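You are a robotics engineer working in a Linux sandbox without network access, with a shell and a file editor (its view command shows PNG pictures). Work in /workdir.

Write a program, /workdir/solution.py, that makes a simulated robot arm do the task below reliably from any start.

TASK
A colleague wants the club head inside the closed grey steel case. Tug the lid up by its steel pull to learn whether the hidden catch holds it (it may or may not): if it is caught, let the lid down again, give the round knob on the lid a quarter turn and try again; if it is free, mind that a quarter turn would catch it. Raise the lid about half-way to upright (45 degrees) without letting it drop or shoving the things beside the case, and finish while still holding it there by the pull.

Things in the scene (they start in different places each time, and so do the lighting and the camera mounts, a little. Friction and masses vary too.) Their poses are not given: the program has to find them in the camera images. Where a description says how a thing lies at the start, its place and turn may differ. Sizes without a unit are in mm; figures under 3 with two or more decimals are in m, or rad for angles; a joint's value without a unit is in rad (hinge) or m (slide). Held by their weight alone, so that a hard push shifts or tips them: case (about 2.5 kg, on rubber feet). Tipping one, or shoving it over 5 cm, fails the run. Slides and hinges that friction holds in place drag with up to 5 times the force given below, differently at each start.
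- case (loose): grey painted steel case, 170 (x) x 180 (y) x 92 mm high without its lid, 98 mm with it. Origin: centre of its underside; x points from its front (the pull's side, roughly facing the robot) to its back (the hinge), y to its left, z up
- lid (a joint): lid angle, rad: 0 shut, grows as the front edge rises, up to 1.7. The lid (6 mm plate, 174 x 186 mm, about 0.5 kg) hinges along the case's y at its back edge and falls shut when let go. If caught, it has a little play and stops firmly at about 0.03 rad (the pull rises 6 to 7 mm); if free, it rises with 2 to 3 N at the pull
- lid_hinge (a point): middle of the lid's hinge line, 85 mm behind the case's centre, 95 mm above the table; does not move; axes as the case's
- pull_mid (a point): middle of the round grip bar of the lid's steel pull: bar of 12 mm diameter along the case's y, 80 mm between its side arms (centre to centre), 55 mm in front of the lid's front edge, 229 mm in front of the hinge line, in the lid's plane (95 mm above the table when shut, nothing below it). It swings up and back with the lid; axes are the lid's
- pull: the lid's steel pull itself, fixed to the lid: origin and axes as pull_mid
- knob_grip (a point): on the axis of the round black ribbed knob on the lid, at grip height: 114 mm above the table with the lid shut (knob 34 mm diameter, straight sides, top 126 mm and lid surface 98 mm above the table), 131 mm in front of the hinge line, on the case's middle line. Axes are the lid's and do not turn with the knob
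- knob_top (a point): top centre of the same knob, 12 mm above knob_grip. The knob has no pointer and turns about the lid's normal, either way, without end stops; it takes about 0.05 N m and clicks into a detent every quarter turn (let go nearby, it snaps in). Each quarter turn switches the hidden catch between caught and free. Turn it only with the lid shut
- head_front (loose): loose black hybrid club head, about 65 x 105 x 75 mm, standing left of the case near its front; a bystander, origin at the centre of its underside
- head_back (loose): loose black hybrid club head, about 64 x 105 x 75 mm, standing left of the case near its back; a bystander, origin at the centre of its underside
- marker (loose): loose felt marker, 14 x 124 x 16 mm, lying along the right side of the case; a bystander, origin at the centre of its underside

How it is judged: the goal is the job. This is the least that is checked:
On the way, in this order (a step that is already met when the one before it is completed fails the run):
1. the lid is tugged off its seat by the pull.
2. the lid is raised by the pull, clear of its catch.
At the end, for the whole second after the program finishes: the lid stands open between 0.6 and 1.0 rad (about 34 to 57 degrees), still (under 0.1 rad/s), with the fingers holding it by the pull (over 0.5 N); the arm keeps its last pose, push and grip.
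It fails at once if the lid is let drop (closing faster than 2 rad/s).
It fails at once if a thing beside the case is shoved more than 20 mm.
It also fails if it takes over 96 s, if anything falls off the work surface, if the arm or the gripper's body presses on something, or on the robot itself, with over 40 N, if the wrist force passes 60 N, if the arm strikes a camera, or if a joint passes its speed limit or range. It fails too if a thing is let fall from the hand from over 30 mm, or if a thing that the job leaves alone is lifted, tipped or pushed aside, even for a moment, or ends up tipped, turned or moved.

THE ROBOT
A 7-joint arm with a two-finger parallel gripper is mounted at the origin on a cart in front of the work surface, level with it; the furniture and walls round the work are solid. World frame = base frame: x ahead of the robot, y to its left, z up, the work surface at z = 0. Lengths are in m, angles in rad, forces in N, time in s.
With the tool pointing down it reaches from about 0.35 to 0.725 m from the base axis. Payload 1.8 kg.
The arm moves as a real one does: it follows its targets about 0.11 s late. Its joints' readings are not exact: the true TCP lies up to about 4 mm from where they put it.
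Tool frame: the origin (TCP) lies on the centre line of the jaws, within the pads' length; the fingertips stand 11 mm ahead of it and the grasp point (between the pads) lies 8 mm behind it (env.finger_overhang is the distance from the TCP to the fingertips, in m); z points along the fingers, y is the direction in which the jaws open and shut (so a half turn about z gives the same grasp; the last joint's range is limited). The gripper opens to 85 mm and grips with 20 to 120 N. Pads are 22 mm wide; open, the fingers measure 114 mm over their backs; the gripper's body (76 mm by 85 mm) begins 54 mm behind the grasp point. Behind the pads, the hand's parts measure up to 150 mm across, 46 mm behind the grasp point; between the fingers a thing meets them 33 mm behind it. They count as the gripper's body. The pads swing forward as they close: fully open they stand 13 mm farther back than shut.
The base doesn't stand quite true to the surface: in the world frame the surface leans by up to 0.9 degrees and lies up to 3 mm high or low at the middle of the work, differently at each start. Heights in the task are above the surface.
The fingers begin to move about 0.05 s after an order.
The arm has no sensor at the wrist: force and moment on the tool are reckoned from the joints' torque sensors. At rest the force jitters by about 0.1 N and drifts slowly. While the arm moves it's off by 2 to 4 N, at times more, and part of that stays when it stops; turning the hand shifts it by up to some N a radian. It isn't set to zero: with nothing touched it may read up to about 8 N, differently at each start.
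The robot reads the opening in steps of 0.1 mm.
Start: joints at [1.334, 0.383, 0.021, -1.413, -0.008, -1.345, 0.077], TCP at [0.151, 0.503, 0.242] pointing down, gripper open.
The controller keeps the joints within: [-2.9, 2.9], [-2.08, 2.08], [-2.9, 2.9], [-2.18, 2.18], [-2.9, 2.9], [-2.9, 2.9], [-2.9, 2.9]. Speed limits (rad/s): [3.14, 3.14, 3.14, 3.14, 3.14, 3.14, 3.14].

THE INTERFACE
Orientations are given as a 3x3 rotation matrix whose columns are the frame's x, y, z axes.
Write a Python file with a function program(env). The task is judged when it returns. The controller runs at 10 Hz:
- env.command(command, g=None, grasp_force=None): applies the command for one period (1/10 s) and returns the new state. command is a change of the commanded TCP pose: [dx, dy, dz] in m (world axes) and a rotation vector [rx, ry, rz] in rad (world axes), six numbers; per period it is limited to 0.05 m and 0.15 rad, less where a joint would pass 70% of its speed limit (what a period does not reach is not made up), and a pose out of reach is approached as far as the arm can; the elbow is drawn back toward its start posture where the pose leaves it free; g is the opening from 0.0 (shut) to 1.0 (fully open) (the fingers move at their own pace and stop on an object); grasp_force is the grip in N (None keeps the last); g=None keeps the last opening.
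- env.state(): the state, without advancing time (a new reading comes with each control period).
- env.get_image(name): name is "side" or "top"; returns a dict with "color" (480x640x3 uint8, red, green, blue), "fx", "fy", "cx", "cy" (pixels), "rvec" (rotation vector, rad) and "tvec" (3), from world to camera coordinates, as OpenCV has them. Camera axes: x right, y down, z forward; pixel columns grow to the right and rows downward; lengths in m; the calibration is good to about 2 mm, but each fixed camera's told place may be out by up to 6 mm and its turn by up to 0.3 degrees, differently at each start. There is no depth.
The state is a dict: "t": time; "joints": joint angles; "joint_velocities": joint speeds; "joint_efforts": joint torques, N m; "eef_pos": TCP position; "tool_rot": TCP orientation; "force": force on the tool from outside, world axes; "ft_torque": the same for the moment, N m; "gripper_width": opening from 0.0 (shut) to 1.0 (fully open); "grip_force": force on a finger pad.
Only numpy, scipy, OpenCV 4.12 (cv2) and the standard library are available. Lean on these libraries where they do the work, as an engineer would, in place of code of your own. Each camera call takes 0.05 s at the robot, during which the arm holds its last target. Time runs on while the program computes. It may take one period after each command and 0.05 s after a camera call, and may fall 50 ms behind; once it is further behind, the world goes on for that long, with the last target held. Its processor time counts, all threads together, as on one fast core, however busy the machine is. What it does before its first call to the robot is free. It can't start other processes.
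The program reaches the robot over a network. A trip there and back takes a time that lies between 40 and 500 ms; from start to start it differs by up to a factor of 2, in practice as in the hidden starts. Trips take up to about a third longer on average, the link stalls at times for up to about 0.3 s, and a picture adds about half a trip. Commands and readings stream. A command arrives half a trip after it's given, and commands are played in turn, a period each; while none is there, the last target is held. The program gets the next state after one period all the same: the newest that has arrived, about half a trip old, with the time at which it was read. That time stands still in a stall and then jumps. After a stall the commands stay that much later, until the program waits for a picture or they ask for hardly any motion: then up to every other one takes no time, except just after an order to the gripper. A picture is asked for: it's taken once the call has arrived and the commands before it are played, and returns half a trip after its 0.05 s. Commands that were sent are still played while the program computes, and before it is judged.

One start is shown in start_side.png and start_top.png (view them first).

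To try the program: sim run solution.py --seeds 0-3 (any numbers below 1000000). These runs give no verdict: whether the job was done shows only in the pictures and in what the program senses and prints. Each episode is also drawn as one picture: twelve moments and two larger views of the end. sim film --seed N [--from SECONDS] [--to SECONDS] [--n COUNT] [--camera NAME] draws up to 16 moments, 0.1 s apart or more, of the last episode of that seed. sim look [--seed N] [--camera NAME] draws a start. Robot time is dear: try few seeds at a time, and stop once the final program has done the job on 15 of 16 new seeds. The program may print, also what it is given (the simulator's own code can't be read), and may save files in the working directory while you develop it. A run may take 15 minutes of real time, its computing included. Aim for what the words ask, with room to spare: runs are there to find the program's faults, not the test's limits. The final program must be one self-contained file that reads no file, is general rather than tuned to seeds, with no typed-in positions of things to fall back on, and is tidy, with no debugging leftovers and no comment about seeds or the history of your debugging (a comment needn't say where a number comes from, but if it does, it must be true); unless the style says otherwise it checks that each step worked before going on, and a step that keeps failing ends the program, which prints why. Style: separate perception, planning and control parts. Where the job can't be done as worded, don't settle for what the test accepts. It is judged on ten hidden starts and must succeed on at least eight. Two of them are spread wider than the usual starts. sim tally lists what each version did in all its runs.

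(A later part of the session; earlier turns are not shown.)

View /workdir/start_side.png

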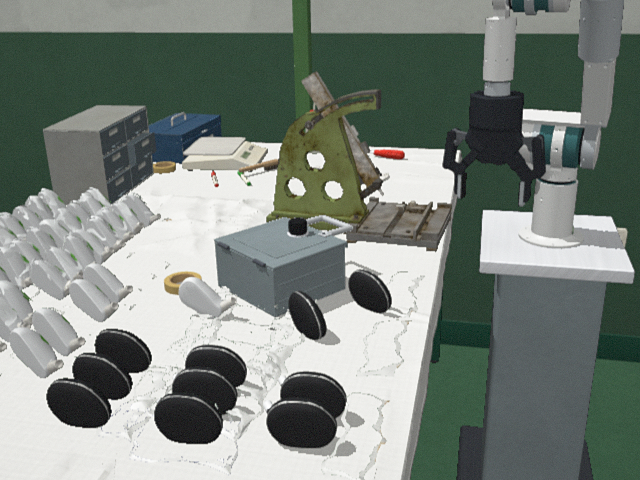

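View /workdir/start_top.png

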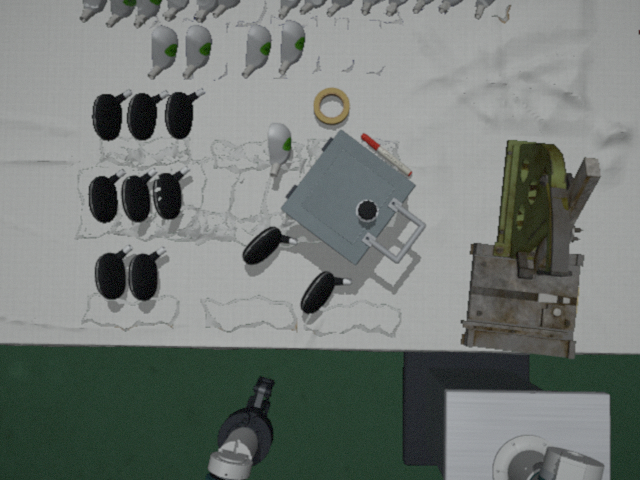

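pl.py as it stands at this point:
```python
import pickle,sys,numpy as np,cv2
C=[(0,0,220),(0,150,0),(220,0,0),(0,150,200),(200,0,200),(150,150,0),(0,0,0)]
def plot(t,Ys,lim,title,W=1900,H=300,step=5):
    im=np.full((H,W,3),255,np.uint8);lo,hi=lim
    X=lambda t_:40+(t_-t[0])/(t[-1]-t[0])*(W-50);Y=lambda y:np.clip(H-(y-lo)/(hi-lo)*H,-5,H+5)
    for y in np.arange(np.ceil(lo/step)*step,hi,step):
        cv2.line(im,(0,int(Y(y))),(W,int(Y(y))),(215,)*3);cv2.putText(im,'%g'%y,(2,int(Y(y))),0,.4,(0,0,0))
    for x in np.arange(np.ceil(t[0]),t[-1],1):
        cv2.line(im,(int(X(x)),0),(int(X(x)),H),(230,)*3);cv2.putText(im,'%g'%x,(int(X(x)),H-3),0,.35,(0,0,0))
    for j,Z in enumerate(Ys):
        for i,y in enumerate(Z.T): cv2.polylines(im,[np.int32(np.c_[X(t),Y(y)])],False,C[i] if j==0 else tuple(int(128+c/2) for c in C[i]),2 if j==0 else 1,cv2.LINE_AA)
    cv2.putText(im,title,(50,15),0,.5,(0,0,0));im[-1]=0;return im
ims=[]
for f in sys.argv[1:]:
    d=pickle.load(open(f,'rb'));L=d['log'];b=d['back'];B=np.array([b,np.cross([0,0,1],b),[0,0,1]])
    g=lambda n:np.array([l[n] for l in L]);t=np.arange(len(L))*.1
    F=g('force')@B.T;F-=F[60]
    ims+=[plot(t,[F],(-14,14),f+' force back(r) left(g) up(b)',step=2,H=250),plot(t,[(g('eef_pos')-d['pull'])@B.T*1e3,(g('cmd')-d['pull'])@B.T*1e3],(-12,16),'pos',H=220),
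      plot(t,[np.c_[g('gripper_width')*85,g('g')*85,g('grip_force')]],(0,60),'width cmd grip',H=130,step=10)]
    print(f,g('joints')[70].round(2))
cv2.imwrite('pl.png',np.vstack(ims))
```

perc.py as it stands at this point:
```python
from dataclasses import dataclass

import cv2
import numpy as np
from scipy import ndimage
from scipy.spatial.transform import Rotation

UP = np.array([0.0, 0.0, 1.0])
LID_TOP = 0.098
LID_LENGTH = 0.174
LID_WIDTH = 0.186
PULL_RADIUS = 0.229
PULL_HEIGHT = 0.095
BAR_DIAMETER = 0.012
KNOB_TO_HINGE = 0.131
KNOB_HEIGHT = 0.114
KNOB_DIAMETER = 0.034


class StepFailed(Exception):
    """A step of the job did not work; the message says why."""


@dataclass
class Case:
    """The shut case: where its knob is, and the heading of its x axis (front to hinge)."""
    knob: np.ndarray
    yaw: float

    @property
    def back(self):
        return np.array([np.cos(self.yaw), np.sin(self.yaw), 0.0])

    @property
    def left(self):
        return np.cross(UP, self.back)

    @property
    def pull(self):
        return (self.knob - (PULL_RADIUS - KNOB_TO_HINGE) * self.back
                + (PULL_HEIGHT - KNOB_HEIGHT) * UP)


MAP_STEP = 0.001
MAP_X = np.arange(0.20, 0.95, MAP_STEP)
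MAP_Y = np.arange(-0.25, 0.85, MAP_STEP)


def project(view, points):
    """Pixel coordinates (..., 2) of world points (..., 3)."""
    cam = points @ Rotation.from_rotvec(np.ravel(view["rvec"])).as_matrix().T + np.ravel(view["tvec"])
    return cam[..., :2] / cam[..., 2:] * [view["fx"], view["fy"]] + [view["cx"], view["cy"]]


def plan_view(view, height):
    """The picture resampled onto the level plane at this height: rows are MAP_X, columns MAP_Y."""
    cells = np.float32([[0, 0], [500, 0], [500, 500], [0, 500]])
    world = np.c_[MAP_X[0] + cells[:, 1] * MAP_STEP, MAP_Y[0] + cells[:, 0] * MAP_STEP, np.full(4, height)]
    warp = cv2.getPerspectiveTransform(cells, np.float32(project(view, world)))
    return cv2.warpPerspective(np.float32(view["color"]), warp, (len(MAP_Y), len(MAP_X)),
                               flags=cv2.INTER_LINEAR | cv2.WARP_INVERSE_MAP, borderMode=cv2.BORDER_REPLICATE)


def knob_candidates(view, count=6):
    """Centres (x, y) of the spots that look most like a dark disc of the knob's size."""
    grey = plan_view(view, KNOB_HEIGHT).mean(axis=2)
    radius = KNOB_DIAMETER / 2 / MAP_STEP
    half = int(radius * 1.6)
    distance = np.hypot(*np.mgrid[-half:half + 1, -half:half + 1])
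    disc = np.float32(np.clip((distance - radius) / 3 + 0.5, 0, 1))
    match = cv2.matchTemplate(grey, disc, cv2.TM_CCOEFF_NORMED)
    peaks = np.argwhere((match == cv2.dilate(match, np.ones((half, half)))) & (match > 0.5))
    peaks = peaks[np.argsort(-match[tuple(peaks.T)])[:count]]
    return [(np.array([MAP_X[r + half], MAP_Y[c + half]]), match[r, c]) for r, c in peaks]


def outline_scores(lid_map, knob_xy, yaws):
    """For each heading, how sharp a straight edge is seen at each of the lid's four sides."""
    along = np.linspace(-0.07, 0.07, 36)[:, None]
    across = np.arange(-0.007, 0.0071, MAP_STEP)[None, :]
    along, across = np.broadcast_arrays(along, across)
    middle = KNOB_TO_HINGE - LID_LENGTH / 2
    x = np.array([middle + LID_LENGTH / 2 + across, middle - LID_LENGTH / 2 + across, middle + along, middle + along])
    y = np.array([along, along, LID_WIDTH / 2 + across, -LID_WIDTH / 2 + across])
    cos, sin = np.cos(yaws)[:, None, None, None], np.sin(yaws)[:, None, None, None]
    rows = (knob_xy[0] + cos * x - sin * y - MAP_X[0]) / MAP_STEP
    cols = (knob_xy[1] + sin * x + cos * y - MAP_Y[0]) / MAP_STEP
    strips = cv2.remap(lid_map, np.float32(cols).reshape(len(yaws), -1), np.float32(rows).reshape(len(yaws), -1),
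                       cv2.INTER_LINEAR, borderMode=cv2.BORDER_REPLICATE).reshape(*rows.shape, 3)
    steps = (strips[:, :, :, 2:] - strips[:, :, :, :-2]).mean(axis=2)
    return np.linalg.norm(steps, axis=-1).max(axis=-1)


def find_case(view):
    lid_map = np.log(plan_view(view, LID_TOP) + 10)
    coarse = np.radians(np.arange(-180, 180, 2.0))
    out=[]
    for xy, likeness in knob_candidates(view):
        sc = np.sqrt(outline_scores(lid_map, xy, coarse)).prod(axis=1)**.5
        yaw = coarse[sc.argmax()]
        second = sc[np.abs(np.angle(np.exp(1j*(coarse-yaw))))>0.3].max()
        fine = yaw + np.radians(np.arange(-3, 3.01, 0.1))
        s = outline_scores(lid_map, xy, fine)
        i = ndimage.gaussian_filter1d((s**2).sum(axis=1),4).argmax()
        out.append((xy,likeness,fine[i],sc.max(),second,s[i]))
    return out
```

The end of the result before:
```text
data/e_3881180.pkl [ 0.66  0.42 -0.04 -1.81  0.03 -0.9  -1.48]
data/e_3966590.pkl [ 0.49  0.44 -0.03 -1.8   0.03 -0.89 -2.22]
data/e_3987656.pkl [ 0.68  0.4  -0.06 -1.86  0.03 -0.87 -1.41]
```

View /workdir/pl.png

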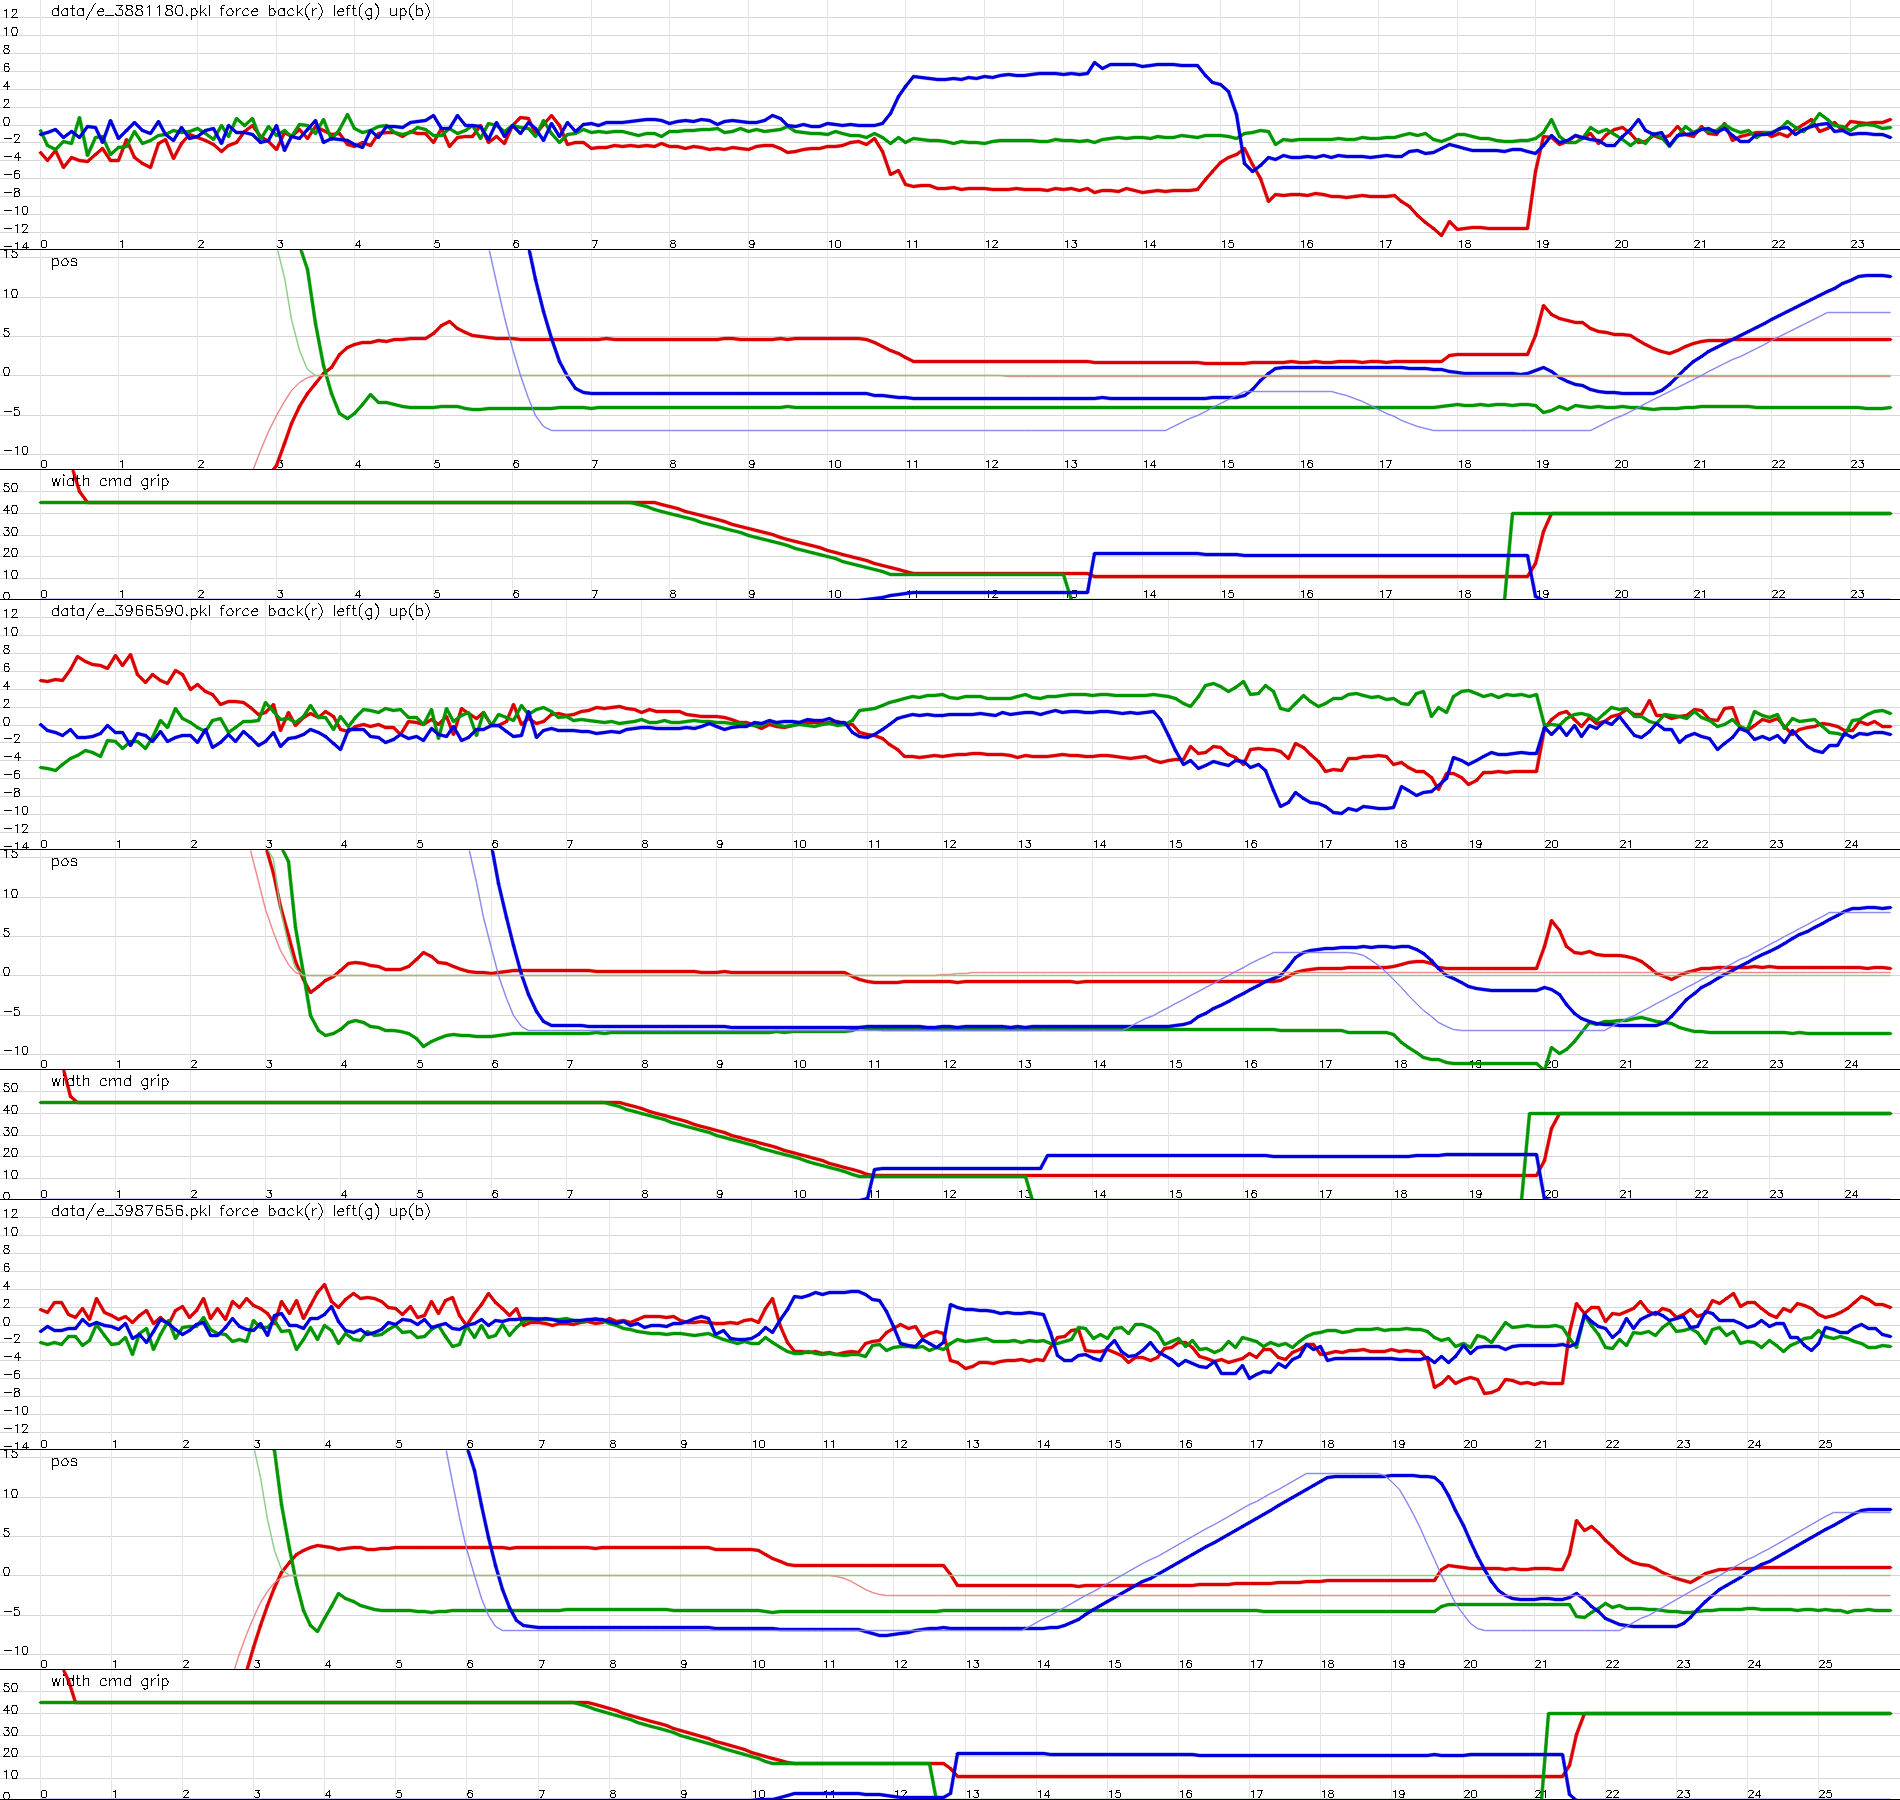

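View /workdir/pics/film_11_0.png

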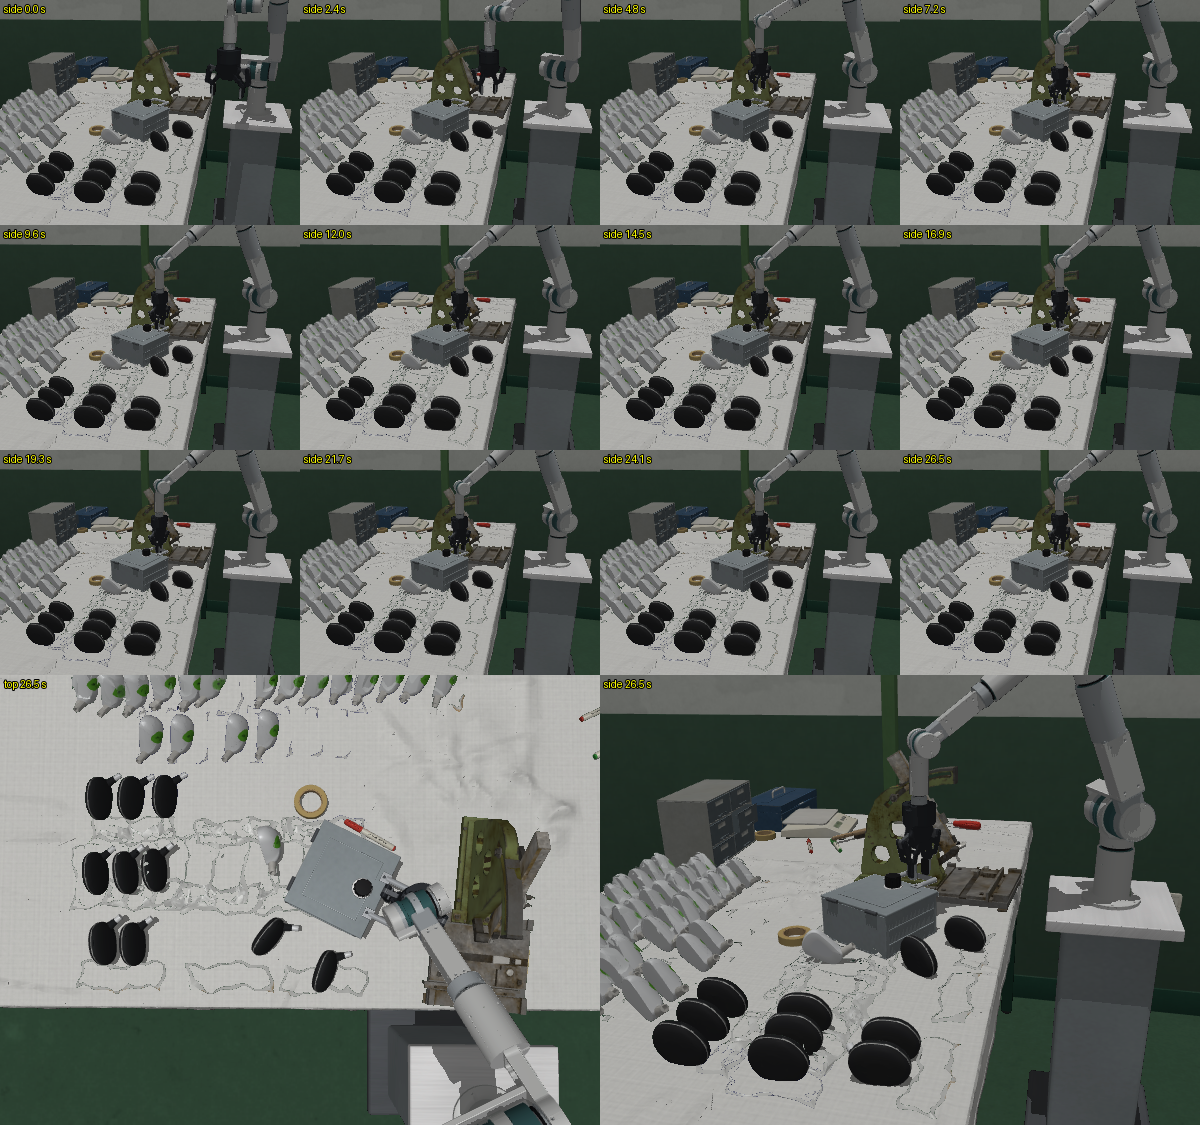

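```bash
cd /workdir; cat > solution.py <<'E'
"""Open the steel case: tug its lid, free the catch with the knob if need be, hold the lid at 45 degrees.

The top camera finds the case. The hand then points straight down throughout: it centres itself on
the pull and on the knob by touch, and the pull's round bar pivots between the pads as the lid rises.
"""
from dataclasses import dataclass

import cv2
import numpy as np
from scipy import ndimage
from scipy.spatial.transform import Rotation

UP = np.array([0.0, 0.0, 1.0])

# The case (m).
LID_TOP = 0.098
LID_LENGTH = 0.174
LID_WIDTH = 0.186
PULL_TO_HINGE = 0.229
PULL_HEIGHT = 0.095
BAR_DIAMETER = 0.012
KNOB_TO_HINGE = 0.131
KNOB_HEIGHT = 0.114
KNOB_DIAMETER = 0.034


class StepFailed(Exception):
    """A step of the job did not work; the message says why."""


@dataclass
class Case:
    """The shut case: where its knob is, and the heading of its x axis (from the pull to the hinge)."""
    knob: np.ndarray
    yaw: float

    @property
    def back(self):
        return np.array([np.cos(self.yaw), np.sin(self.yaw), 0.0])

    @property
    def pull(self):
        return self.knob - (PULL_TO_HINGE - KNOB_TO_HINGE) * self.back + (PULL_HEIGHT - KNOB_HEIGHT) * UP


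# ---------------------------------------------------------------------------------------------
# Perception
# ---------------------------------------------------------------------------------------------

MAP_STEP = 0.001
MAP_X = np.arange(0.20, 0.95, MAP_STEP)
MAP_Y = np.arange(-0.25, 0.85, MAP_STEP)
MIN_KNOB_MATCH = 0.7        # correlation with a dark disc
MIN_OUTLINE_SCORE = 0.1     # step in log brightness across the lid's edges


def project(view, points):
    """Pixel coordinates of world points."""
    matrix = np.array([[view["fx"], 0, view["cx"]], [0, view["fy"], view["cy"]], [0, 0, 1]])
    return cv2.projectPoints(points, view["rvec"], view["tvec"], matrix, None)[0][:, 0]


def plan_view(view, height):
    """The picture resampled onto the level plane at this height: rows are MAP_X, columns MAP_Y."""
    cells = np.array([[0, 0], [500, 0], [500, 500], [0, 500]])
    world = np.c_[MAP_X[cells[:, 1]], MAP_Y[cells[:, 0]], np.full(4, height)]
    warp = cv2.getPerspectiveTransform(np.float32(cells), np.float32(project(view, world)))
    return cv2.warpPerspective(np.float32(view["color"]), warp, (len(MAP_Y), len(MAP_X)),
                               flags=cv2.INTER_LINEAR | cv2.WARP_INVERSE_MAP, borderMode=cv2.BORDER_REPLICATE)


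def knob_candidates(view, count=4):
    """Centres (x, y) of the spots that look like a dark disc of the knob's size, best first."""
    radius = KNOB_DIAMETER / 2 / MAP_STEP
    half = int(1.6 * radius)
    distance = np.hypot(*np.mgrid[-half:half + 1, -half:half + 1])
    disc = np.float32(np.clip((distance - radius) / 3 + 0.5, 0, 1))
    match = cv2.matchTemplate(plan_view(view, KNOB_HEIGHT).mean(axis=2), disc, cv2.TM_CCOEFF_NORMED)
    peaks = np.argwhere((match == ndimage.maximum_filter(match, half)) & (match > MIN_KNOB_MATCH))
    peaks = peaks[np.argsort(-match[tuple(peaks.T)])[:count]]
    return [np.array([MAP_X[row + half], MAP_Y[col + half]]) for row, col in peaks]


def edge_strengths(lid_map, knob_xy, yaws):
    """For each heading of the case, how sharp a straight edge shows at each of the lid's four sides."""
    across, along = np.meshgrid(np.arange(-7, 8) * MAP_STEP, np.linspace(-0.07, 0.07, 36))
    middle = KNOB_TO_HINGE - LID_LENGTH / 2
    x = middle + np.array([across + LID_LENGTH / 2, across - LID_LENGTH / 2, along, along])
    y = np.array([along, along, across + LID_WIDTH / 2, across - LID_WIDTH / 2])
    points = np.outer(np.exp(1j * yaws), x + 1j * y) + complex(*knob_xy)
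    rows, cols = (points.real - MAP_X[0]) / MAP_STEP, (points.imag - MAP_Y[0]) / MAP_STEP
    strips = cv2.remap(lid_map, np.float32(cols), np.float32(rows), cv2.INTER_LINEAR,
                       borderMode=cv2.BORDER_REPLICATE).reshape(len(yaws), *x.shape, 3)
    profiles = strips.mean(axis=2)
    return np.linalg.norm(profiles[:, :, 2:] - profiles[:, :, :-2], axis=-1).max(axis=-1)


def find_case(view):
    """The case in a top view, found as a black disc with the lid's outline round it; None if not seen."""
    lid_map = np.log(plan_view(view, LID_TOP) + 10)
    coarse = np.radians(np.arange(-180, 180, 2))
    for knob_xy in knob_candidates(view):
        scores = edge_strengths(lid_map, knob_xy, coarse).prod(axis=1) ** 0.25
        if scores.max() > MIN_OUTLINE_SCORE:
            fine = coarse[scores.argmax()] + np.radians(np.linspace(-3, 3, 61))
            sharpness = (edge_strengths(lid_map, knob_xy, fine) ** 2).sum(axis=1)
            return Case(np.r_[knob_xy, KNOB_HEIGHT], fine[ndimage.gaussian_filter1d(sharpness, 4).argmax()])
    return None


# ---------------------------------------------------------------------------------------------
# Planning
# ---------------------------------------------------------------------------------------------

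TRAVEL_HEIGHT = 0.165       # TCP height at which the fingertips clear the knob
OPEN_ANGLE = np.pi / 4


@dataclass
class Grasp:
    """A grasp from above: TCP position, heading of the jaws' axis, openings (m) and grip (N)."""
    name: str
    position: np.ndarray
    yaw: float
    thickness: float
    opening: float
    force: float

    @property
    def axis(self):
        return np.array([np.cos(self.yaw), np.sin(self.yaw), 0.0])

    @property
    def rotation(self):
        return Rotation.from_matrix(np.c_[np.cross(self.axis, -UP), self.axis, -UP])


def plan_jaw_headings(case, state):
    """Headings of the jaws across the pull's bar and a quarter turn from it, both well in the wrist's range."""
    jaws = state["tool_rot"][:, 1]
    swing = np.arctan2(case.pull[1], case.pull[0]) - np.arctan2(state["eef_pos"][1], state["eef_pos"][0])
    neutral = np.arctan2(jaws[1], jaws[0]) + swing + state["joints"][6]
    twist = (case.yaw - neutral + np.pi / 2) % np.pi - np.pi / 2
    return neutral + twist, neutral + twist - np.copysign(np.pi / 2, twist)


def pull_grasp(case, yaw):
    """One finger goes through the pull's loop; the bar lies in the middle of the pads."""
    return Grasp("pull", case.pull - 0.007 * UP, yaw, BAR_DIAMETER, opening=0.045, force=20)


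def knob_grasp(case, yaw):
    """The fingertips stay about 10 mm above the lid."""
    return Grasp("knob", case.knob + 0.005 * UP, yaw, KNOB_DIAMETER, opening=0.070, force=40)


def pull_shift(case, angle):
    """How far the pull is from its shut place at this lid angle."""
    return PULL_TO_HINGE * ((1 - np.cos(angle)) * case.back + np.sin(angle) * UP)


def lid_angle(case, shift):
    """The lid angle at which the pull has moved by this much."""
    return np.arctan2(shift @ UP, PULL_TO_HINGE - shift @ case.back)


def eased(duration):
    """Shares of a move, one for each period, that start and end at rest."""
    u = np.linspace(0, 1, int(np.ceil(duration / PERIOD)) + 1)[1:]
    return u * u * (3 - 2 * u)


# ---------------------------------------------------------------------------------------------
# Control
# ---------------------------------------------------------------------------------------------

PERIOD = 0.1
MAX_OPENING = 0.085
FINGER_SPEED = 0.012        # m/s, while the fingers may touch something
BUMP_FORCE = 10.0


class Arm:
    """Keeps track of the commanded pose and moves it smoothly."""

    def __init__(self, env):
        self.env = env
        self.state = env.state()
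        self.opening = MAX_OPENING
        self.adopt_measured_pose()

    @property
    def position(self):
        return np.array(self.state["eef_pos"])

    @property
    def rotation(self):
        return Rotation.from_matrix(self.state["tool_rot"])

    @property
    def force(self):
        return np.array(self.state["force"])

    @property
    def width(self):
        return self.state["gripper_width"] * MAX_OPENING

    def adopt_measured_pose(self):
        """Commands are relative, so the target is only known from where the free arm comes to rest."""
        self.target, self.target_rotation = self.position, self.rotation

    def step(self, position=None, rotation=None, opening=None, grip=None):
        """One control period; what is not given stays as it is."""
        position = self.target if position is None else position
        rotation = self.target_rotation if rotation is None else rotation
        change = np.r_[position - self.target, (rotation * self.target_rotation.inv()).as_rotvec()]
        self.state = self.env.command(change, None if opening is None else opening / MAX_OPENING, grip)
        self.target, self.target_rotation = position, rotation
        self.opening = self.opening if opening is None else opening

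    def settle(self):
        """Waits until the commands under way are played and the arm rests; returns the force read then."""
        recent = {}
        for count in range(20):
            self.step()
            recent[self.state["t"]] = np.r_[self.position, self.width, self.force]
            last = np.array(list(recent.values())[-3:])
            if count >= 5 and len(last) == 3 and np.ptp(last[:, :4], axis=0).max() < 0.0004:
                break
        return last[:, 4:].mean(axis=0)

    def move(self, position, rotation=None, speed=0.15, spin=0.8, abort=None):
        """Moves in a straight line at these mean speeds; False if abort() cut the move short."""
        start, start_rotation = self.target, self.target_rotation
        turn = np.zeros(3) if rotation is None else (rotation * start_rotation.inv()).as_rotvec()
        for share in eased(max(np.linalg.norm(position - start) / speed, np.linalg.norm(turn) / spin, 0.3)):
            self.step(start + share * (position - start), Rotation.from_rotvec(share * turn) * start_rotation)
            if abort and abort():
                return False
        return True

    def rise_clear(self):
        self.move(np.r_[self.target[:2], max(self.target[2], TRAVEL_HEIGHT)], speed=0.07)

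    def holds(self, grasp):
        return abs(self.width - grasp.thickness) < 0.004 and self.state["grip_force"] > 0.3 * grasp.force

    def take(self, grasp):
        """Comes down round the thing and grips it; returns the force read before touching it."""
        self.step(opening=grasp.opening, grip=grasp.force)
        self.move(np.r_[grasp.position[:2], TRAVEL_HEIGHT], grasp.rotation)
        idle = self.settle()
        self.adopt_measured_pose()
        self.move(np.r_[grasp.position[:2], TRAVEL_HEIGHT - 0.015], grasp.rotation, speed=0.04)
        if not self.move(grasp.position, speed=0.035, abort=lambda: (self.force - idle) @ UP > BUMP_FORCE):
            raise StepFailed(f"the fingers met something on the way down to the {grasp.name}")
        idle = self.settle()
        self.close_gently(grasp)
        if not self.holds(grasp):
            raise StepFailed(f"the fingers did not get the {grasp.name} (opening {self.width * 1000:.0f} mm)")
        return idle

    def close_gently(self, grasp):
        """Closes slowly and gives way along the jaws' axis, so that the hand centres on the thing."""
        start, rest = self.target, self.position
        while self.opening > grasp.thickness - 0.005:
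            pushed = (self.position - rest) @ grasp.axis
            self.step(start + pushed * grasp.axis, opening=self.opening - FINGER_SPEED * PERIOD)
        self.step(opening=0.0)
        self.settle()
        self.step(self.target + (self.position - self.target) @ grasp.axis * grasp.axis)
        self.settle()

    def release(self, grasp):
        """Eases the grip off, so that the arm does not spring, and opens clear of the thing."""
        for opening in self.width + np.arange(0, 0.008, FINGER_SPEED * PERIOD):
            self.step(opening=opening)
        self.step(opening=grasp.opening)
        self.settle()
        if self.width < grasp.thickness + 0.01:
            raise StepFailed(f"the fingers did not let go of the {grasp.name}")


# ---------------------------------------------------------------------------------------------
# The job
# ---------------------------------------------------------------------------------------------

TUG_SPEED = 0.003
PLAY_RISE = (0.001, 0.005)  # the pull carries only the lid over this range, caught or not
FREE_RISE = 0.014           # twice what the catch allows
CATCH_FORCE = 3.0           # load beyond the lid's own that shows the catch
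MAX_LID_FORCE = 15.0
MAX_KNOB_TURNS = 2


def look(env):
    for _ in range(3):
        case = find_case(env.get_image("top"))
        if case:
            return case
    raise StepFailed("the case is not to be seen from the top camera")


def note_touch(case, grasp, touched):
    """Corrects the case's place along the jaws' axis by where the hand came to grip."""
    case.knob = case.knob + (touched - grasp.position) @ grasp.axis * grasp.axis


def tug(arm, grasp, seat, idle):
    """Lifts the pull slowly; True if the lid is free, False if the catch holds it."""
    in_play, loads = [], []
    for _ in range(int(2 * FREE_RISE / (TUG_SPEED * PERIOD))):
        arm.step(arm.target + TUG_SPEED * PERIOD * UP)
        rise = (arm.position - seat) @ UP
        loads.append((idle - arm.force) @ UP)
        if not arm.holds(grasp):
            raise StepFailed("the pull slipped from the fingers")
        if rise > FREE_RISE:
            return True
        if loads[-1] > MAX_LID_FORCE:
            return False
        if PLAY_RISE[0] < rise < PLAY_RISE[1]:
            in_play.append(loads[-1])
        elif in_play and np.mean(loads[-2:]) > np.median(in_play) + CATCH_FORCE:
            if (idle - arm.settle()) @ UP > np.median(in_play) + CATCH_FORCE:
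                return False
    raise StepFailed("the arm did not follow the tug")


def let_lid_down(arm, seat, idle):
    """Lowers the pull until the lid's seat pushes back."""
    for _ in range(80):
        arm.step(arm.target - 0.005 * PERIOD * UP)
        if (arm.position - seat) @ UP < 0.002 and (arm.force - idle) @ UP > 1.5:
            return
    raise StepFailed("the lid did not come back to its seat")


def turn_knob(arm, case, start_yaw, end_yaw):
    grasp = knob_grasp(case, start_yaw)
    idle = arm.take(grasp)
    note_touch(case, grasp, arm.position)
    end = knob_grasp(case, end_yaw).rotation
    arm.move(arm.target, end, spin=0.6, abort=lambda: np.linalg.norm(arm.force - idle) > 25)
    arm.settle()
    turned = arm.holds(grasp) and (arm.rotation * end.inv()).magnitude() < 0.15
    arm.release(grasp)
    arm.rise_clear()
    if not turned:
        raise StepFailed("the knob did not turn a quarter")


def raise_lid(arm, case, grasp, seat, idle):
    """Carries the pull along its arc about the hinge and stays there."""
    start = lid_angle(case, arm.position - seat)
    origin = arm.target - pull_shift(case, start)
    for share in eased(6.0):
        arm.step(origin + pull_shift(case, start + share * (OPEN_ANGLE - start)))
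        if np.linalg.norm(arm.force - idle) > 25:
            raise StepFailed("the lid resists being raised")
    arm.settle()
    angle = lid_angle(case, arm.position - seat)
    if not arm.holds(grasp) or abs(angle - OPEN_ANGLE) > 0.1:
        raise StepFailed("the lid is not held half-way open")
    return angle


def open_case(env):
    arm = Arm(env)
    case = look(env)
    pull_yaw, knob_yaw = plan_jaw_headings(case, arm.state)
    for turns in range(MAX_KNOB_TURNS + 1):
        grasp = pull_grasp(case, pull_yaw)
        idle = arm.take(grasp)
        seat = arm.position
        note_touch(case, grasp, seat)
        if tug(arm, grasp, seat, idle):
            angle = raise_lid(arm, case, grasp, seat, idle)
            print(f"Holding the lid at {np.degrees(angle):.0f} degrees; quarter turns of the knob: {turns}.")
            return
        let_lid_down(arm, seat, idle)
        arm.release(grasp)
        arm.rise_clear()
        if turns < MAX_KNOB_TURNS:
            turn_knob(arm, case, knob_yaw, pull_yaw)
    raise StepFailed(f"the lid is still caught after {MAX_KNOB_TURNS} quarter turns of the knob")


def program(env):
    try:
        open_case(env)
    except StepFailed as reason:
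        print(f"Stopped: {reason}.")
E
cat > dev_tail.py <<'E'

_program=program
def program(env):
    import pickle,sys
    log=[];info={}
    class W:
        finger_overhang=env.finger_overhang
        def state(s): return env.state()
        def get_image(s,n):
            v=env.get_image(n); info.setdefault('top',v); return v
        def command(s,c,g=None,f=None):
            st=env.command(c,g,f); fr=sys._getframe(1); a=fr.f_locals['self']; tags=[]
            while fr and fr.f_code.co_name!='program': tags.append(fr.f_code.co_name); fr=fr.f_back
            log.append(dict(st,cmd=a.target+c[:3],g=a.opening/.085,tag=tags)); return st
    _program(W())
    for _ in range(10): log.append(dict(log[-1],**env.command(np.zeros(6))))
    end={n:env.get_image(n) for n in('top','side')}
    c=find_case(info['top'])
    k=int(abs(info['top']['tvec'][0])*1e7); print('key',k,c)
    pickle.dump(dict(log=log,back=c.back,pull=c.pull,top=info['top'],end=end),open('/workdir/data/r_%d.pkl'%k,'wb'))
E
cat solution.py dev_tail.py > dev.py; sim run dev.py --seeds 0-2
sed -i 's/F-=F\[60\]/F-=F[[i for i,l in enumerate(L) if "close_gently" in l["tag"]][0]]/; s/(-12,16)/(-14,28)/' pl.py; python3 pl.py data/r_*.pkl
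```

View /workdir/pl.png

```text
seed 0: ran (60.64 s)
  peaks (forces smoothed over 0.04 s; joint_speed as a share of its limit): {'wrist_N': 13.57, 'joint_speed': 0.39}
  printed:
    Holding the lid at 46 degrees; quarter turns of the knob: 1.
    key 3966590 Case(knob=array([0.481, 0.27 , 0.114]), yaw=np.float64(1.0943214410004445))
seed 1: ran (61.55 s)
  peaks (forces smoothed over 0.04 s; joint_speed as a share of its limit): {'wrist_N': 14.07, 'joint_speed': 0.35}
  printed:
    Holding the lid at 45 degrees; quarter turns of the knob: 1.
    key 3881180 Case(knob=array([0.479, 0.297, 0.114]), yaw=np.float64(0.5131268000863328))
seed 2: ran (26.4 s)
  peaks (forces smoothed over 0.04 s; joint_speed as a share of its limit): {'wrist_N': 10.55, 'joint_speed': 0.29}
  printed:
    Holding the lid at 45 degrees; quarter turns of the knob: 0.
    key 3987656 Case(knob=array([0.471, 0.282, 0.114]), yaw=np.float64(0.45727626402251437))
seed 0 drawn, picture: /workdir/pics/film_14_0.png
seed 1 drawn, picture: /workdir/pics/film_14_1.png
seed 2 drawn, picture: /workdir/pics/film_14_2.png
3 run
data/r_3881180.pkl [ 0.68  0.43 -0.05 -1.82  0.02 -0.89 -1.46]
data/r_3966590.pkl [ 0.55  0.45 -0.11 -1.79  0.06 -0.9   0.9 ]
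data/r_3987656.pkl [ 0.68  0.4  -0.06 -1.86  0.03 -0.88 -1.42]
```

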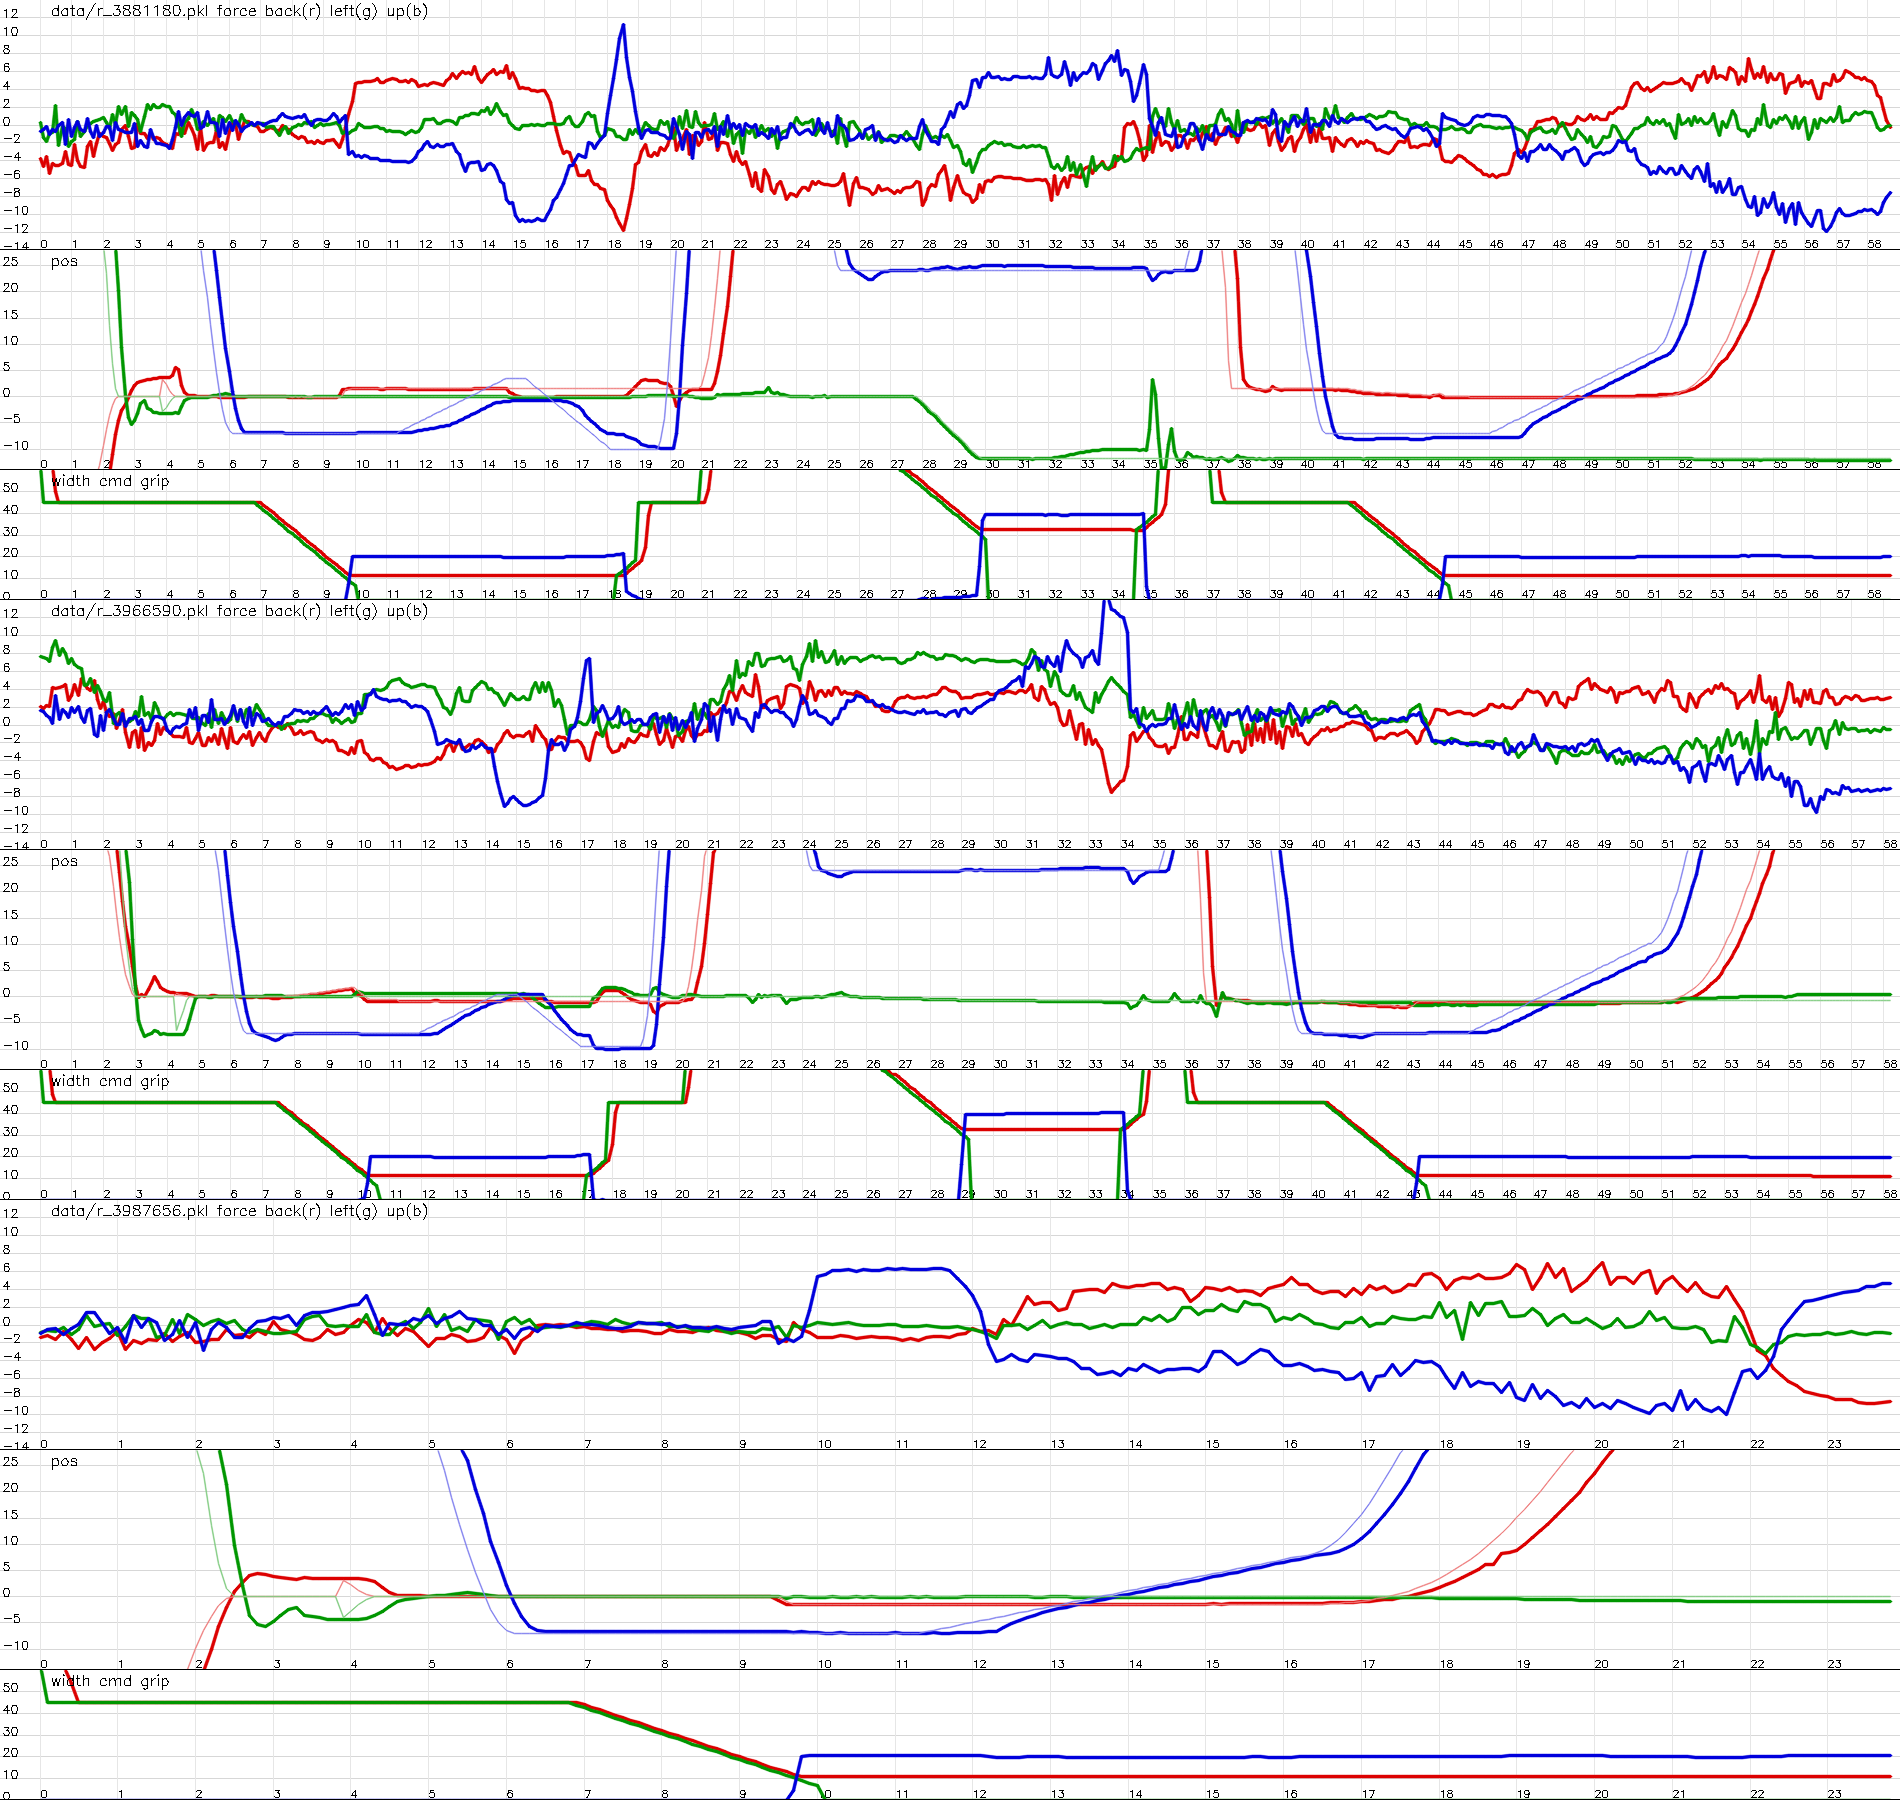

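View /workdir/pics/film_14_1.png

```bash
cd /workdir; cat > ends.py <<'E'
import pickle,sys,numpy as np,cv2
from solution import *
T=[]
for f in sys.argv[1:]:
    d=pickle.load(open(f,'rb'));c=find_case(d['top']);v=d['end']['side'];k=project(v,c.knob[None])[0].astype(int)
    a=cv2.resize(v['color'][k[1]-125:k[1]+95,k[0]-110:k[0]+90,::-1],(400,440),interpolation=cv2.INTER_CUBIC)
    v=d['end']['top'];k=project(v,c.knob[None]+.04*c.back)[0].astype(int)
    x=cv2.cvtColor(v['color'],cv2.COLOR_RGB2GRAY);y=cv2.cvtColor(d['top']['color'],cv2.COLOR_RGB2GRAY)
    b=cv2.resize(cv2.getRectSubPix(np.dstack([y,y,x]),(260,260),(float(k[0]),float(k[1]))),(400,400),interpolation=cv2.INTER_CUBIC)
    cv2.putText(a,f[7:-4],(5,20),0,.6,(0,0,255),2);T.append(np.vstack([a,b]))
while len(T)%4:T.append(T[0]*0)
cv2.imwrite('ends.png',np.vstack([np.hstack(T[i:i+4]) for i in range(0,len(T),4)]))
E
python3 ends.py data/r_*.pkl
```

View /workdir/ends.png

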